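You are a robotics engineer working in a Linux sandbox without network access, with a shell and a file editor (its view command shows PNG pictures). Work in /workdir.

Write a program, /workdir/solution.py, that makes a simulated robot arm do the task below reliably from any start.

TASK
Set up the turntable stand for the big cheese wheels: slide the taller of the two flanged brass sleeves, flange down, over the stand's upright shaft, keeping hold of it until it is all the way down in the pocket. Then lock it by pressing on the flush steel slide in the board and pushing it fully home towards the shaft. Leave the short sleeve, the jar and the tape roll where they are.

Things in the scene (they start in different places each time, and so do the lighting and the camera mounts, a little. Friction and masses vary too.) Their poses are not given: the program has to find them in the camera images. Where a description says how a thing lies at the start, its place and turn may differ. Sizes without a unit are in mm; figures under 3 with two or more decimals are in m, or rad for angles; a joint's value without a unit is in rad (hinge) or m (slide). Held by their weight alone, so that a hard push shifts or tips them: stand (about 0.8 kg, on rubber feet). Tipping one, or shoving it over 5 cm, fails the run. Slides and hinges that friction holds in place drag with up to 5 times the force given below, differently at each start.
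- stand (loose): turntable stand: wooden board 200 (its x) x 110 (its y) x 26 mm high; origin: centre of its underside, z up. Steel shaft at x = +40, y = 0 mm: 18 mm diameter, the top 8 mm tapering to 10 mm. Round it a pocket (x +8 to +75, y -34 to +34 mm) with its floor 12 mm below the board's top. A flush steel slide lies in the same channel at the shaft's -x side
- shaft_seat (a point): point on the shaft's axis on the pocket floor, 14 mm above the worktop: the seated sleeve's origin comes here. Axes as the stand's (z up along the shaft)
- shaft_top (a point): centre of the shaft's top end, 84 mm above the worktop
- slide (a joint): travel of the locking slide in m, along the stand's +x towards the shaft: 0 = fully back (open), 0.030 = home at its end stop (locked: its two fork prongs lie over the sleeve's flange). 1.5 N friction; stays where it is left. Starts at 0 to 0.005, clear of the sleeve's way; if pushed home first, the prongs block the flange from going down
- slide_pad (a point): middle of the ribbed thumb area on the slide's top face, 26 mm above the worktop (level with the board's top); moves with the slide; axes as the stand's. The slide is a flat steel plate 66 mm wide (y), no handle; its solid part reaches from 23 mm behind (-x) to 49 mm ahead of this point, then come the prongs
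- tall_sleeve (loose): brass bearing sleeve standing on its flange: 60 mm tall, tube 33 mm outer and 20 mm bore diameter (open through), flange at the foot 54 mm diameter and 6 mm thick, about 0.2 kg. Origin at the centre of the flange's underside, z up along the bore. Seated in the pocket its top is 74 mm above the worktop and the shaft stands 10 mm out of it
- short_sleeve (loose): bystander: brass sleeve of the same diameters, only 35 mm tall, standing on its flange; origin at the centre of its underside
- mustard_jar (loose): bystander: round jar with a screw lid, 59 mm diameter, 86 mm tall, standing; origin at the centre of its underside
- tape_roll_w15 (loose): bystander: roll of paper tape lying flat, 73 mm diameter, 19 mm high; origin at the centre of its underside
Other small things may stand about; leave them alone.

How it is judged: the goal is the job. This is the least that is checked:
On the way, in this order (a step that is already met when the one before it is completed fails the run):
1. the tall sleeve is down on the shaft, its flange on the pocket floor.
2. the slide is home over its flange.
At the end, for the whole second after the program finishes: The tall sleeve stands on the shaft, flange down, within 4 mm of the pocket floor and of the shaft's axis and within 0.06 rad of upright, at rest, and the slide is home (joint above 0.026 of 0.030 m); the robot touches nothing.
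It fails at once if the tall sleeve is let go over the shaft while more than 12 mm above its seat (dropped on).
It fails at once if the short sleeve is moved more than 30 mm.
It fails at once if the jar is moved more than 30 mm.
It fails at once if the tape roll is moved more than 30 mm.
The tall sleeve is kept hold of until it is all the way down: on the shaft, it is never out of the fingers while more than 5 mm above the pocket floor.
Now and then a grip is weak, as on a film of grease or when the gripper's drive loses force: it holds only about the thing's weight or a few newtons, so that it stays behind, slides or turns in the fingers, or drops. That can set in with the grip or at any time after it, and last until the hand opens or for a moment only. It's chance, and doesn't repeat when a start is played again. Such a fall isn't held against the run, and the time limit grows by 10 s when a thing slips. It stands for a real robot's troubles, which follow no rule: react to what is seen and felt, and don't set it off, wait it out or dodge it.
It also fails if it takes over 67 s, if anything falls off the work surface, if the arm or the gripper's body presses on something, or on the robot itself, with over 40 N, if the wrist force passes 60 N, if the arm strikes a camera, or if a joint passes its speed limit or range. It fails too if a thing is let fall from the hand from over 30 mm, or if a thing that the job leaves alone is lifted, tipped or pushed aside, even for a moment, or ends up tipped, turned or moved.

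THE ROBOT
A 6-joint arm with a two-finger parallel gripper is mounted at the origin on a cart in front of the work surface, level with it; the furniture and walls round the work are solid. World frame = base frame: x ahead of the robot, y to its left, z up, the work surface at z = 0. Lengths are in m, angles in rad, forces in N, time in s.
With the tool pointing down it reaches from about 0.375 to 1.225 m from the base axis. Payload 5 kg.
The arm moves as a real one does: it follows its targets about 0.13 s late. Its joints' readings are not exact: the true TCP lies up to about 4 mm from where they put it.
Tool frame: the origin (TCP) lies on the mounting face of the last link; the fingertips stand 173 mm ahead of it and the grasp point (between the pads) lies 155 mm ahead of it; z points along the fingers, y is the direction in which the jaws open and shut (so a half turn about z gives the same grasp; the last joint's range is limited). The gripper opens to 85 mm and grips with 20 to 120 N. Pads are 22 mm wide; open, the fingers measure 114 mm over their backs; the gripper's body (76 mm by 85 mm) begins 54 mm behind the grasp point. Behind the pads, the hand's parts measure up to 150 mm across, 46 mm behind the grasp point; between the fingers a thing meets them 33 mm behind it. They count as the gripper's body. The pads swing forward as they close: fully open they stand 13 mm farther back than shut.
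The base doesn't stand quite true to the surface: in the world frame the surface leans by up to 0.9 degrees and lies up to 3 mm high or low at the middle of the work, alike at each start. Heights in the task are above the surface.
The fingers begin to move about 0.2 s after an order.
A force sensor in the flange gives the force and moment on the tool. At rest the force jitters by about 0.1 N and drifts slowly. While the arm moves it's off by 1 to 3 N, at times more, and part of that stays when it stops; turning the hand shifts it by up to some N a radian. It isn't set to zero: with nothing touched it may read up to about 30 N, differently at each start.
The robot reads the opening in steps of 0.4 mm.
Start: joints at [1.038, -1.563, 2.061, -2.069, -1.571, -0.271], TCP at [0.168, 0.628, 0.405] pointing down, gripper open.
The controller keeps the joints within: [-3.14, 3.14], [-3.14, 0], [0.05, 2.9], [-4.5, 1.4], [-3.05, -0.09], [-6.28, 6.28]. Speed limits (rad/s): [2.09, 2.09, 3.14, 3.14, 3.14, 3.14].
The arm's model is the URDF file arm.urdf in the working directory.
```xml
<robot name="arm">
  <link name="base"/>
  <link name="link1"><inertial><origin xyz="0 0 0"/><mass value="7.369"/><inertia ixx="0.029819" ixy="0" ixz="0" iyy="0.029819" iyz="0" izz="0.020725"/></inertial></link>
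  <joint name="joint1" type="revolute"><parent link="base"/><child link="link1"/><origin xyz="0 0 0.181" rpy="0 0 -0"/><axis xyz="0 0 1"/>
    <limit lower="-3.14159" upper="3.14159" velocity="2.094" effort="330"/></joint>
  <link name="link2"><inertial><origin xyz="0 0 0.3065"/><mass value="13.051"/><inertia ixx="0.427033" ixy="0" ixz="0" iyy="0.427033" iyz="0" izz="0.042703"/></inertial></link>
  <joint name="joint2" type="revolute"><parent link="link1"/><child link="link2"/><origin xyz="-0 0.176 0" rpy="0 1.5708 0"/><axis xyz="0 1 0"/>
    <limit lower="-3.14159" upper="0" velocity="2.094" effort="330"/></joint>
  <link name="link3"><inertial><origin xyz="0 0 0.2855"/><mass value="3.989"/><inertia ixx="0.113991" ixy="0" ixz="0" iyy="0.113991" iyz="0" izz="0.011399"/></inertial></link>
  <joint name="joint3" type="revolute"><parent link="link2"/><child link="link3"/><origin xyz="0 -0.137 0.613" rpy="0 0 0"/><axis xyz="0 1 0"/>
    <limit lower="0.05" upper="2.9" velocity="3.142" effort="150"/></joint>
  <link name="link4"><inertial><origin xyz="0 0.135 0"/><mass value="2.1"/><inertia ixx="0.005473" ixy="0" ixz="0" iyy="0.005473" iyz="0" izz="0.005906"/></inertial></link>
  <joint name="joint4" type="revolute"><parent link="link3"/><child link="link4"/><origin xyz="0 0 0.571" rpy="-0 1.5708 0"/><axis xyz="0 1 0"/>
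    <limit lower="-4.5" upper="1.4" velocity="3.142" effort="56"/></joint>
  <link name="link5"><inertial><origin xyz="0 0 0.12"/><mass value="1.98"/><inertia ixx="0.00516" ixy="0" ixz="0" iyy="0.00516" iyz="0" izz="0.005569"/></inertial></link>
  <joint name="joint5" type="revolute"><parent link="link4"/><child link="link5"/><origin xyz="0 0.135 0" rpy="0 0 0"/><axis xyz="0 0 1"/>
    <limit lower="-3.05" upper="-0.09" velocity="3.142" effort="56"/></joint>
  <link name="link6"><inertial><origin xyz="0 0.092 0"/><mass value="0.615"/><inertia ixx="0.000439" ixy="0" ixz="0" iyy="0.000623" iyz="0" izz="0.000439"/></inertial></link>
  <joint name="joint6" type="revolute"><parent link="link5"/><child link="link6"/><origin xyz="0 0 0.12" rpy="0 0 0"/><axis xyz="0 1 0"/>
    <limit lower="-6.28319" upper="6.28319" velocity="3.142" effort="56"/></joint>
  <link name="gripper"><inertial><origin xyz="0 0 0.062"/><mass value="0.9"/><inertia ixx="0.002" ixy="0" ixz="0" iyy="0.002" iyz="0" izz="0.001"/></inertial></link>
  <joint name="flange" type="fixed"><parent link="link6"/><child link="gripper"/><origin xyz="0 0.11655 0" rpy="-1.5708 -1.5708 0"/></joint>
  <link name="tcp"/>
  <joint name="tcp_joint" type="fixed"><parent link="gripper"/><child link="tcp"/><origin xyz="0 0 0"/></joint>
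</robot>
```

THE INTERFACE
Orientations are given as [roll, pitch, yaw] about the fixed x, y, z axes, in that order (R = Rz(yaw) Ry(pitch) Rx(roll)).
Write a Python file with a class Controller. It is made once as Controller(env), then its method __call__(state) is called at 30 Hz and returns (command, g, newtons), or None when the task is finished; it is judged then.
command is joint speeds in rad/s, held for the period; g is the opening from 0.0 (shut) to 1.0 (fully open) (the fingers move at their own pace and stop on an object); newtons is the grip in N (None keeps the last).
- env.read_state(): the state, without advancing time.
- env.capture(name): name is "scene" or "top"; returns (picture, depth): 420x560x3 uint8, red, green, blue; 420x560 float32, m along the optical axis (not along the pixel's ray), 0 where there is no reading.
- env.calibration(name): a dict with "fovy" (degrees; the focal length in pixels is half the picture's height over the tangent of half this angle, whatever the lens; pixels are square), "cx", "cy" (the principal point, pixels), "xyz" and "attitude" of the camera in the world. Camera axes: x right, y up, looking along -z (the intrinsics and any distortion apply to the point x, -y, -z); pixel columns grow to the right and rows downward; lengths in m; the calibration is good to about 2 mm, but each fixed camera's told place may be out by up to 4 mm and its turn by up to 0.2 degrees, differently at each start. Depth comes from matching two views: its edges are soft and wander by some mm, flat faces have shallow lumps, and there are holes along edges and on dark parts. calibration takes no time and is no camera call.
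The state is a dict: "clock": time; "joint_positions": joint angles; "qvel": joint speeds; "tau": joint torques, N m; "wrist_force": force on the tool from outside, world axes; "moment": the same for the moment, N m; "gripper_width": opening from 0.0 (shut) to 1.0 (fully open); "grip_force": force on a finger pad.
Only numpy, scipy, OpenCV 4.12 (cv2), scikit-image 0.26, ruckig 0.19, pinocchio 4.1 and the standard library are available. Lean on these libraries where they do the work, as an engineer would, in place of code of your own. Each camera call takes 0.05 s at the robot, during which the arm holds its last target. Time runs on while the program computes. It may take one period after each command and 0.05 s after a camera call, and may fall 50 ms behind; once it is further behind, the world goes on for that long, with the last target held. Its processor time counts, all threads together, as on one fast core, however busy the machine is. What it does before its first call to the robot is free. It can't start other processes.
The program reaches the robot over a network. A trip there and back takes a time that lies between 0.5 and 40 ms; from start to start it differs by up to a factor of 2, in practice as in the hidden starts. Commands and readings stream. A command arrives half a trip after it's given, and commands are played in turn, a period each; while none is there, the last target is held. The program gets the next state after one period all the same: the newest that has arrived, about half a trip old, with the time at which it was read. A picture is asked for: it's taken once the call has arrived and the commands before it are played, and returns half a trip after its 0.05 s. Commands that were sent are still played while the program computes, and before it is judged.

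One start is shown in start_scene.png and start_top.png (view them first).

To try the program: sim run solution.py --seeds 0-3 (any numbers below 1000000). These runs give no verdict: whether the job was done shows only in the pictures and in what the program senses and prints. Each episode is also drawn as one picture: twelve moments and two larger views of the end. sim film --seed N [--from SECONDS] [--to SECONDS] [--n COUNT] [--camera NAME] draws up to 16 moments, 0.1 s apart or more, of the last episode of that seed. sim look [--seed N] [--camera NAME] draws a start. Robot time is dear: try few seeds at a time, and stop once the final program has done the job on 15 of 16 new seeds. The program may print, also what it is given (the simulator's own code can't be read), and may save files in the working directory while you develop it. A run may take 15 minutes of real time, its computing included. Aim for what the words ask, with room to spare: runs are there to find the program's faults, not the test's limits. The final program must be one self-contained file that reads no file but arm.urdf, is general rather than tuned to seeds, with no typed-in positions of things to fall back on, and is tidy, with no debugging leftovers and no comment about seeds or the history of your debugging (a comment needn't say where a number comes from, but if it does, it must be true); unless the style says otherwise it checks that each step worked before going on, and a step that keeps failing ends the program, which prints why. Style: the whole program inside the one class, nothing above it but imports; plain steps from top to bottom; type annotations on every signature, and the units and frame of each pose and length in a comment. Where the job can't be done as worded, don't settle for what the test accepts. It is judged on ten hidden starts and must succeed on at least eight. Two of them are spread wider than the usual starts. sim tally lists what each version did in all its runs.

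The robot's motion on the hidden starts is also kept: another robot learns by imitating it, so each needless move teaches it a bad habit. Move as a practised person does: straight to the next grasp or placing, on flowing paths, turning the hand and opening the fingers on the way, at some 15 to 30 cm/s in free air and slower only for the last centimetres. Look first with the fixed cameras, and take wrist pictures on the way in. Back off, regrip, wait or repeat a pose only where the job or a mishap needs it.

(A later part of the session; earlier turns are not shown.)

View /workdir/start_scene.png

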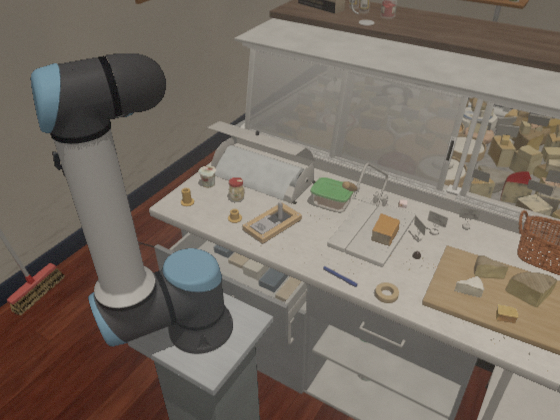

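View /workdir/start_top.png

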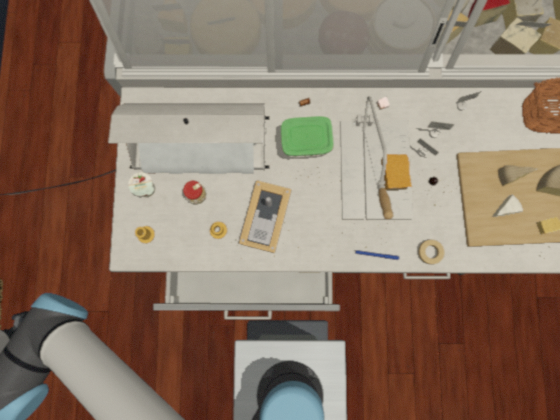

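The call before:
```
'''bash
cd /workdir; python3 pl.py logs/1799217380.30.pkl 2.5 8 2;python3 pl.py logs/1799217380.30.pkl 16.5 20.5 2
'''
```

```text
 2.54 c  495.8   429.1    54.1 e   -0.2     0.1    21.2 F    4.7     3.5    -8.9 M   0.03   -0.21   -0.07 w 65.0 g  0.0
 2.61 c  495.8   429.1    48.5 e   -0.2     0.1    17.2 F    6.0     3.4    -9.6 M   0.03   -0.21   -0.06 w 65.0 g  0.0
 2.67 c  495.8   429.1    46.1 e   -0.2    -0.0    11.3 F    6.1     4.1   -10.0 M   0.04   -0.21   -0.07 w 65.0 g  0.0
 2.74 c  495.9   429.1    45.6 e   -0.2    -0.1     5.9 F    6.1     4.1   -10.7 M   0.04   -0.21   -0.06 w 65.0 g  0.0
 2.81 c  495.9   429.1    45.6 e   -0.2    -0.1     2.4 F    6.0     3.7    -9.6 M   0.03   -0.20   -0.07 w 65.0 g  0.0
 2.88 c  495.9   429.1    45.6 e   -0.2    -0.1     0.9 F    6.0     3.4    -9.5 M   0.03   -0.20   -0.07 w 65.0 g  0.0
 2.94 c  495.9   429.1    45.6 e   -0.1    -0.0     0.3 F    6.4     3.8    -9.0 M   0.04   -0.21   -0.07 w 65.0 g  0.0
 3.01 c  495.9   429.1    45.6 e   -0.0    -0.0     0.1 F    6.1     3.6    -8.7 M   0.03   -0.22   -0.07 w 65.0 g  0.0
 3.08 c  495.9   429.1    45.6 e   -0.0    -0.0     0.0 F    6.2     3.7    -9.1 M   0.04   -0.22   -0.07 w 56.9 g  0.0
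 3.14 c  495.9   429.1    45.6 e   -0.0     0.0     0.0 F    6.3     3.7    -9.0 M   0.04   -0.21   -0.07 w 47.0 g  0.0
 3.21 c  495.9   429.1    45.6 e    0.0     0.0     0.0 F    5.5     4.9    -8.9 M   0.23   -0.13   -0.06 w 37.1 g  0.0
 3.27 c  495.9   429.1    45.6 e    0.3     0.2     0.3 F    5.7     4.4    -6.0 M   0.10   -0.12   -0.07 w 32.2 g 59.8
 3.34 c  495.9   429.1    45.6 e    0.3     0.2     0.3 F    6.0     4.2    -4.8 M   0.08   -0.24   -0.07 w 32.2 g 59.8
 3.41 c  495.9   429.1    45.6 e    0.3     0.2     0.3 F    5.9     3.6    -7.3 M  -0.08   -0.29   -0.19 w 31.4 g 62.3
 3.48 c  495.9   429.1    45.6 e    0.2     0.1     0.3 F    6.4     3.4    -9.5 M  -0.04   -0.25   -0.07 w 31.8 g 44.0
 3.54 c  495.9   429.1    45.6 e    0.1     0.1     0.1 F    6.1     3.8    -7.9 M   0.02   -0.27   -0.06 w 32.2 g 11.7
 3.61 c  495.9   429.1    45.6 e    0.1     0.0     0.1 F    5.9     4.0    -8.1 M   0.02   -0.27   -0.07 w 32.2 g 10.4
 3.67 c  495.9   429.1    45.6 e    0.1     0.0     0.1 F    6.1     4.2    -8.0 M   0.01   -0.26   -0.06 w 32.2 g 10.3
 3.74 c  495.8   429.1    45.8 e    0.1     0.0    -0.2 F    5.8     3.8    -7.9 M   0.02   -0.26   -0.07 w 32.2 g 10.3
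 3.81 c  495.8   429.1    47.6 e    0.1     0.0    -1.9 F    6.2     3.7    -9.9 M   0.01   -0.34   -0.06 w 32.2 g 10.2
 3.88 c  495.8   429.1    52.2 e    0.0    -0.0    -6.1 F    6.3     3.6   -10.5 M  -0.02   -0.28   -0.06 w 32.2 g 10.0
 3.94 c  495.7   429.1    60.4 e   -0.0    -0.1   -12.5 F    5.6     4.0   -11.5 M  -0.03   -0.25   -0.06 w 32.2 g  9.4
 4.01 c  495.6   429.1    71.6 e   -0.0    -0.1   -19.5 F    6.0     4.4   -11.2 M   0.00   -0.23   -0.07 w 32.2 g  8.2
 4.08 c  495.4   429.1    84.6 e   -0.0    -0.1   -25.2 F    6.1     3.5   -10.3 M   0.09   -0.17   -0.06 w 32.2 g  6.5
 4.14 c  495.3   429.1    97.9 e    0.1    -0.1   -28.5 F    5.7     2.7   -11.3 M   0.11   -0.16   -0.06 w 32.2 g  9.2
 4.21 c  495.1   428.9   111.2 e    0.2     0.1   -29.9 F    6.8     3.3    -9.4 M   0.03   -0.21   -0.07 w 29.3 g  0.0
 4.28 c  495.1   427.6   124.2 e    0.3     1.5   -30.0 F    6.3     3.6    -8.7 M   0.05   -0.20   -0.07 w 18.7 g  0.0
 4.34 c  495.2   423.6   135.5 e    0.2     5.1   -28.2 F    5.3     3.6    -9.9 M   0.09   -0.19   -0.06 w  7.8 g  0.0
 4.41 c  495.7   416.2   143.8 e   -0.2    11.1   -23.8 F    5.1     5.5    -8.7 M   0.15   -0.19   -0.06 w  0.4 g  0.0
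 4.47 c  496.4   405.2   148.6 e   -0.7    18.3   -17.2 F    6.2     5.7    -9.2 M   0.18   -0.19   -0.07 w  0.0 g  0.0
 4.54 c  497.4   390.7   150.4 e   -1.3    26.1   -10.3 F    6.3     5.9    -8.6 M   0.21   -0.19   -0.06 w  0.0 g  0.0
 4.61 c  498.6   373.5   150.7 e   -1.8    33.1    -4.9 F    5.8     5.4    -8.2 M   0.20   -0.17   -0.06 w  0.0 g  0.0
 4.67 c  499.8   355.0   150.8 e   -2.2    38.2    -1.9 F    5.8     3.9    -8.6 M   0.18   -0.19   -0.07 w  0.0 g  0.0
 4.74 c  501.1   336.4   150.8 e   -2.3    40.8    -0.6 F    6.1     3.5    -8.5 M   0.10   -0.20   -0.06 w  0.0 g  0.0
 4.81 c  502.4   317.8   150.9 e   -2.4    41.9    -0.2 F    5.7     3.1    -9.3 M   0.08   -0.21   -0.07 w  0.0 g  0.0
 4.88 c  503.7   299.1   150.9 e   -2.5    42.3    -0.1 F    6.0     3.2    -9.2 M   0.06   -0.21   -0.06 w  0.0 g  0.0
 4.94 c  505.0   280.5   151.0 e   -2.5    42.5    -0.0 F    6.7     4.1    -8.2 M   0.04   -0.19   -0.06 w  0.0 g  0.0
 5.01 c  506.3   261.9   151.0 e   -2.5    42.5     0.0 F    6.9     3.2    -9.1 M   0.04   -0.20   -0.07 w  0.0 g  0.0
 5.08 c  507.6   243.3   151.0 e   -2.5    42.5     0.0 F    5.9     3.0   -10.4 M   0.04   -0.20   -0.06 w  0.0 g  0.0
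 5.14 c  508.9   224.7   151.1 e   -2.5    42.6    -0.0 F    4.0     3.0   -11.5 M   0.03   -0.20   -0.07 w  0.0 g  0.0
 5.21 c  510.1   206.0   151.1 e   -2.5    42.6    -0.0 F    6.2     2.7    -9.8 M   0.04   -0.20   -0.06 w  0.0 g  0.0
 5.28 c  511.4   187.4   151.2 e   -2.5    42.6    -0.0 F    5.8     2.9    -9.5 M   0.04   -0.20   -0.06 w  0.0 g  0.0
 5.34 c  512.7   168.8   151.2 e   -2.5    42.6    -0.0 F    5.9     3.8    -8.7 M   0.05   -0.20   -0.06 w  0.0 g  0.0
 5.41 c  514.0   150.2   151.3 e   -2.5    42.6    -0.0 F    5.1     4.9   -10.2 M   0.04   -0.21   -0.07 w  0.0 g  0.0
 5.47 c  515.3   131.5   151.3 e   -2.5    42.6    -0.0 F    5.7     3.8    -8.9 M   0.04   -0.21   -0.07 w  0.0 g  0.0
 5.54 c  516.6   112.9   151.4 e   -2.4    42.6    -0.0 F    5.9     4.1    -8.2 M   0.04   -0.20   -0.07 w  0.0 g  0.0
 5.61 c  517.9    94.5   151.4 e   -2.4    42.5    -0.0 F    6.0     4.4    -8.7 M   0.04   -0.20   -0.07 w  0.0 g  0.0
 5.67 c  519.1    77.2   151.5 e   -2.4    41.1    -0.1 F    6.6     3.8    -8.3 M   0.01   -0.20   -0.07 w  0.0 g  0.0
 5.74 c  520.1    62.8   151.2 e   -2.1    37.4     0.3 F    6.5     2.9    -8.0 M  -0.01   -0.20   -0.07 w  0.0 g  0.0
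 5.81 c  520.9    51.8   149.4 e   -1.7    31.4     2.1 F    6.6     3.1    -8.5 M  -0.07   -0.21   -0.07 w  0.0 g  0.0
 5.88 c  521.4    44.3   146.2 e   -1.3    24.2     4.7 F    6.4     2.0    -8.1 M  -0.11   -0.22   -0.07 w  0.0 g  0.0
 5.94 c  521.7    40.4   143.2 e   -0.8    16.4     6.1 F    6.9     2.7    -8.4 M  -0.13   -0.23   -0.07 w  0.0 g  0.0
 6.01 c  521.8    39.1   141.8 e   -0.4     9.4     5.1 F    6.1     3.4    -8.6 M  -0.12   -0.21   -0.06 w  0.0 g  0.0
 6.08 c  521.8    38.9   141.6 e   -0.2     4.4     2.8 F    5.9     3.5    -9.1 M  -0.07   -0.21   -0.06 w  0.0 g  0.0
 6.14 c  521.8    38.9   141.6 e   -0.1     1.8     1.2 F    5.7     3.4    -9.2 M  -0.03   -0.21   -0.06 w  0.0 g  0.0
 6.21 c  521.8    38.9   141.6 e   -0.1     0.7     0.4 F    5.9     3.4    -9.1 M   0.00   -0.22   -0.07 w  0.0 g  0.0
 6.28 c  521.8    38.9   141.6 e   -0.0     0.2     0.1 F    6.0     3.7    -9.0 M   0.02   -0.20   -0.07 w  0.0 g  0.0
 6.47 c  521.6    38.9   141.5 e    0.2     0.1     0.1 F    0.2     0.5     0.5 M   0.04   -0.22   -0.07 w  0.0 g  0.0
 6.54 c  520.1    38.3   141.2 e    1.7     0.7     0.4 F    0.3     0.2     0.3 M   0.05   -0.22   -0.07 w  0.0 g  0.0
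 6.61 c  517.3    37.2   140.5 e    4.1     1.6     1.0 F    0.6     0.4     0.2 M   0.06   -0.25   -0.07 w  0.0 g  0.0
 6.67 c  514.2    36.0   139.8 e    5.7     2.2     1.3 F    0.6     0.3     0.7 M   0.06   -0.26   -0.06 w  0.0 g  0.0
 6.74 c  511.2    34.8   139.1 e    6.5     2.5     1.5 F    0.2     0.2     0.4 M   0.05   -0.22   -0.06 w  0.0 g  0.0
 6.81 c  508.2    33.6   138.4 e    6.8     2.6     1.6 F    0.4    -0.4     0.1 M   0.04   -0.21   -0.06 w  0.0 g  0.0
 6.88 c  505.1    32.4   137.7 e    6.9     2.7     1.6 F    0.4     0.0     0.7 M   0.05   -0.20   -0.07 w  0.0 g  0.0
 6.94 c  502.1    31.3   137.1 e    6.9     2.7     1.6 F    0.2     0.1     0.5 M   0.03   -0.21   -0.06 w  0.0 g  0.0
 7.01 c  499.0    30.1   136.4 e    7.0     2.7     1.6 F    0.2    -0.3     0.4 M   0.03   -0.21   -0.06 w  0.0 g  0.0
 7.08 c  496.2    29.0   135.7 e    6.8     2.6     1.6 F    0.3     0.1     0.6 M   0.04   -0.20   -0.07 w  0.0 g  0.0
 7.14 c  494.5    28.3   135.3 e    5.4     2.1     1.3 F    0.1     0.3     1.1 M   0.03   -0.19   -0.07 w  0.0 g  0.0
 7.21 c  494.3    28.2   135.3 e    3.1     1.2     0.7 F   -0.2     0.1     0.2 M   0.02   -0.17   -0.07 w  0.0 g  0.0
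 7.28 c  494.3    28.2   134.8 e    1.3     0.6     0.8 F    0.2    -0.1    -0.3 M   0.02   -0.17   -0.07 w  0.0 g  0.0
 7.34 c  494.3    28.2   133.8 e    0.5     0.2     1.5 F    0.5    -0.4     0.2 M   0.01   -0.19   -0.07 w  0.0 g  0.0
 7.41 c  494.3    28.2   132.8 e    0.2     0.1     2.0 F    0.0    -0.1     0.5 M   0.03   -0.20   -0.07 w  0.0 g  0.0
 7.47 c  494.3    28.2   131.8 e    0.1     0.0     2.2 F    0.5    -0.0     0.1 M   0.02   -0.22   -0.07 w  0.0 g  0.0
 7.54 c  494.3    28.2   130.8 e    0.0     0.0     2.3 F    0.6     0.6     0.4 M   0.03   -0.22   -0.07 w  0.0 g  0.0
 7.61 c  494.3    28.2   129.8 e    0.0    -0.0     2.3 F    0.4     0.1     0.2 M   0.03   -0.21   -0.07 w  0.0 g  0.0
 7.67 c  494.3    28.2   128.8 e   -0.0    -0.0     2.3 F    0.1     0.2     0.3 M   0.04   -0.21   -0.07 w  0.0 g  0.0
 7.74 c  494.3    28.2   127.8 e   -0.0    -0.0     2.3 F    0.2     0.4     0.4 M   0.05   -0.21   -0.07 w  0.0 g  0.0
 7.81 c  494.4    28.2   126.8 e   -0.0     0.0     2.3 F    0.5     0.2     0.1 M   0.04   -0.21   -0.06 w  0.0 g  0.0
 7.88 c  494.4    28.2   125.8 e   -0.0     0.0     2.3 F    0.4     0.4     0.4 M   0.04   -0.21   -0.07 w  0.0 g  0.0
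 7.94 c  494.4    28.2   124.8 e   -0.0     0.0     2.3 F    0.2     0.2     0.6 M   0.03   -0.20   -0.07 w  0.0 g  0.0
16.54 c  437.3    84.6    44.3 e    0.0     0.0     0.9 F    0.0     0.3     0.2 M  -0.12   -0.14   -0.05 w  0.0 g  0.0
16.61 c  437.3    84.6    43.9 e   -0.0     0.0     0.9 F    0.3     0.5    -0.1 M  -0.12   -0.13   -0.06 w  0.0 g  0.0
16.68 c  437.3    84.6    43.5 e   -0.0    -0.0     0.9 F    0.1     0.5     0.3 M  -0.11   -0.14   -0.06 w  0.0 g  0.0
16.74 c  437.3    84.6    43.1 e    0.0     0.0     0.9 F    0.1     0.4     0.2 M  -0.11   -0.13   -0.05 w  0.0 g  0.0
16.81 c  437.3    84.6    43.0 e    0.1    -0.0     0.7 F   -2.8     0.3    10.4 M  -0.22    0.60   -0.05 w  0.0 g  5.2
16.88 c  437.3    84.6    42.9 e    0.4    -0.2     0.7 F   -3.0    -1.1    14.3 M  -0.58    0.77   -0.06 w  0.0 g  7.1
16.94 c  437.3    84.6    42.9 e    0.6    -0.2     0.6 F   -3.6    -2.1    16.1 M  -0.75    0.86   -0.06 w  0.0 g  8.0
17.01 c  437.3    84.6    42.9 e    0.7    -0.3     0.7 F   -3.5    -2.4    17.1 M  -0.84    0.91   -0.06 w  0.0 g  8.5
17.07 c  437.3    84.6    42.9 e    0.8    -0.3     0.7 F   -3.8    -2.1    17.6 M  -0.88    0.93   -0.06 w  0.0 g  8.8
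17.14 c  437.3    84.6    42.9 e    0.8    -0.3     0.7 F   -3.7    -2.3    18.1 M  -0.91    0.95   -0.06 w  0.0 g  8.9
17.21 c  437.3    84.6    42.9 e    0.8    -0.3     0.7 F   -3.6    -2.5    18.1 M  -0.93    0.95   -0.07 w  0.0 g  9.1
17.27 c  437.3    84.6    42.8 e    0.8    -0.3     0.7 F   -3.8    -2.5    18.4 M  -0.94    0.97   -0.07 w  0.0 g  9.2
17.34 c  437.3    84.6    42.8 e    0.9    -0.3     0.7 F   -3.8    -2.6    18.7 M  -0.95    0.98   -0.07 w  0.0 g  9.3
17.41 c  437.3    84.6    42.8 e    0.9    -0.3     0.7 F   -3.6    -2.7    18.7 M  -0.96    0.98   -0.07 w  0.0 g  9.3
17.48 c  437.3    84.6    42.8 e    0.9    -0.3     0.7 F   -3.9    -2.4    18.9 M  -0.98    0.98   -0.06 w  0.0 g  9.4
17.54 c  437.3    84.6    42.8 e    0.9    -0.3     0.7 F   -3.8    -2.9    19.4 M  -0.98    0.98   -0.07 w  0.0 g  9.5
17.61 c  437.3    84.6    42.8 e    0.9    -0.3     0.7 F   -4.2    -2.5    19.3 M  -0.99    1.00   -0.06 w  0.0 g  9.5
17.68 c  437.3    84.6    42.8 e    0.9    -0.3     0.7 F   -4.0    -3.0    19.1 M  -0.99    1.01   -0.06 w  0.0 g  9.6
17.74 c  437.3    84.6    42.8 e    0.9    -0.3     0.7 F   -4.2    -2.9    19.4 M  -1.00    1.00   -0.07 w  0.0 g  9.6
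17.81 c  438.3    84.1    42.8 e   -0.2     0.2     0.7 F   -4.1    -2.7    19.3 M  -0.99    1.02   -0.07 w  0.0 g  9.7
17.88 c  439.4    83.5    42.8 e   -0.9     0.6     0.7 F   -4.3    -3.0    19.6 M  -1.07    1.08   -0.06 w  0.0 g  9.9
17.94 c  440.5    82.9    42.8 e   -1.3     0.8     0.7 F   -4.3    -3.0    20.0 M  -1.10    1.08   -0.06 w  0.0 g  9.9
18.01 c  441.5    82.4    42.8 e   -1.4     0.9     0.7 F   -4.4    -3.0    20.0 M  -1.07    1.07   -0.06 w  0.0 g  9.9
18.07 c  442.6    81.8    42.9 e   -1.5     0.9     0.7 F   -4.0    -2.5    20.1 M  -1.03    1.05   -0.06 w  0.0 g  9.9
18.14 c  443.6    81.2    42.9 e   -1.5     0.9     0.7 F   -4.4    -2.8    20.0 M  -0.99    1.02   -0.06 w  0.0 g  9.9
18.21 c  444.7    80.7    42.9 e   -1.5     0.9     0.7 F   -4.7    -2.7    19.3 M  -0.95    1.00   -0.06 w  0.0 g  9.9
18.27 c  445.8    80.1    42.9 e   -1.5     0.9     0.7 F   -4.2    -2.5    19.6 M  -0.92    0.98   -0.06 w  0.0 g  9.9
18.34 c  446.8    79.5    42.9 e   -1.5     0.9     0.7 F   -4.0    -2.8    19.8 M  -0.89    0.97   -0.07 w  0.0 g  9.9
18.41 c  447.9    79.0    42.9 e   -1.5     1.0     0.7 F   -4.0    -2.4    20.0 M  -0.84    0.95   -0.06 w  0.0 g  9.9
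18.48 c  448.9    78.4    42.9 e   -1.5     1.0     0.7 F   -3.6    -2.2    19.7 M  -0.80    0.91   -0.06 w  0.0 g  9.9
18.54 c  450.0    77.9    42.9 e   -1.5     1.0     0.7 F   -3.9    -1.9    20.3 M  -0.77    0.91   -0.06 w  0.0 g  9.9
18.61 c  451.0    77.3    42.9 e   -1.5     1.0     0.7 F   -4.0    -1.7    19.7 M  -0.74    0.89   -0.06 w  0.0 g  9.9
18.68 c  452.1    76.7    42.9 e   -1.5     1.0     0.7 F   -3.6    -1.5    19.7 M  -0.70    0.88   -0.06 w  0.0 g  9.9
18.74 c  453.2    76.2    43.0 e   -1.5     1.0     0.7 F   -4.0    -1.7    20.0 M  -0.66    0.87   -0.06 w  0.0 g  9.9
18.81 c  454.2    75.6    43.0 e   -1.4     1.0     0.7 F   -3.3    -0.9    20.0 M  -0.64    0.84   -0.06 w  0.0 g  9.9
18.88 c  455.3    75.0    43.0 e   -1.4     1.0     0.7 F   -3.5    -1.2    19.6 M  -0.61    0.82   -0.06 w  0.0 g  9.9
18.94 c  456.3    74.5    43.0 e   -1.4     1.0     0.7 F   -3.1    -1.5    19.9 M  -0.58    0.81   -0.06 w  0.0 g  9.9
19.01 c  457.4    73.9    43.0 e   -1.4     1.0     0.8 F   -3.6    -1.4    19.3 M  -0.54    0.78   -0.06 w  0.0 g  9.9
19.07 c  458.5    73.3    43.0 e   -1.4     1.0     0.8 F   -3.4    -1.5    19.6 M  -0.52    0.77   -0.07 w  0.0 g  9.9
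19.14 c  459.5    72.8    43.0 e   -1.4     1.0     0.8 F   -3.6    -1.1    19.9 M  -0.47    0.76   -0.06 w  0.0 g  9.9
19.21 c  460.6    72.2    43.0 e   -1.4     1.0     0.8 F   -3.5    -0.6    19.9 M  -0.43    0.74   -0.06 w  0.0 g  9.9
19.27 c  461.6    71.6    43.0 e   -1.4     1.0     0.8 F   -3.5    -0.5    19.8 M  -0.41    0.72   -0.05 w  0.0 g  9.9
19.34 c  462.7    71.1    43.0 e   -1.4     1.0     0.8 F   -3.4    -0.6    19.3 M  -0.38    0.72   -0.05 w  0.0 g  9.9
19.41 c  463.8    70.5    43.0 e   -1.4     1.0     0.8 F   -3.3    -0.5    19.6 M  -0.34    0.69   -0.05 w  0.0 g 10.0
19.48 c  464.8    70.0    43.1 e   -1.4     1.0     0.8 F   -9.8     3.1    23.8 M   0.72    2.72   -0.04 w  0.0 g 11.8
19.54 c  465.3    69.7    43.2 e   -1.6     1.1     0.4 F  -21.5     8.4    44.5 M   2.25    5.94   -0.02 w  0.0 g 22.3
19.61 c  465.3    69.7    44.0 e   -0.6     0.7    -0.3 F  -17.6     8.8    38.9 M   2.22    4.98   -0.02 w  0.0 g 19.6
19.68 c  465.3    69.7    47.0 e   -0.1     0.4    -3.2 F  -13.5     7.8    28.6 M   2.02    3.71   -0.02 w  0.0 g 14.4
19.74 c  465.2    69.7    53.3 e   -0.0     0.3    -8.7 F   -0.3     0.2    -0.6 M  -0.15   -0.14   -0.05 w  0.0 g  0.0
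19.81 c  465.1    69.7    62.2 e   -0.0     0.1   -14.8 F    0.2     0.1    -1.4 M  -0.13   -0.12   -0.05 w  0.0 g  0.0
19.88 c  465.0    69.6    72.1 e    0.0     0.1   -19.3 F   -0.8    -0.3    -1.7 M  -0.12   -0.13   -0.06 w  0.0 g  0.0
19.94 c  464.9    69.6    82.1 e    0.1     0.0   -21.6 F   -0.3    -0.0    -0.9 M  -0.13   -0.13   -0.06 w  0.0 g  0.0
20.01 c  464.8    69.6    92.1 e    0.3     0.0   -22.5 F    0.1     0.5    -1.1 M  -0.12   -0.14   -0.06 w  0.0 g  0.0
20.07 c  464.7    69.6   102.0 e    0.4    -0.0   -22.8 F    0.6     0.5    -1.0 M  -0.11   -0.14   -0.05 w  0.0 g  0.0
20.14 c  464.6    69.6   111.2 e    0.4    -0.0   -22.1 F    0.3    -0.7    -0.3 M  -0.11   -0.14   -0.05 w  0.0 g  0.0
20.21 c  464.5    69.6   118.2 e    0.4    -0.0   -19.3 F   -0.6     0.2     0.4 M  -0.13   -0.12   -0.06 w  0.0 g  0.0
20.27 c  464.5    69.6   121.9 e    0.4    -0.0   -14.0 F    0.5    -0.6     0.3 M  -0.13   -0.14   -0.06 w  0.0 g  0.0
20.34 c  464.5    69.6   123.0 e    0.4    -0.0    -8.1 F    0.3    -0.2     0.6 M  -0.13   -0.13   -0.06 w  0.0 g  0.0
20.41 c  464.5    69.6   123.1 e    0.4    -0.0    -3.6 F    0.0     0.7     0.6 M  -0.12   -0.14   -0.06 w  0.0 g  0.0
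20.48 c  464.5    69.6   123.1 e    0.3    -0.0    -1.4 F    0.4     0.3     0.3 M  -0.13   -0.15   -0.05 w  0.0 g  0.0
```

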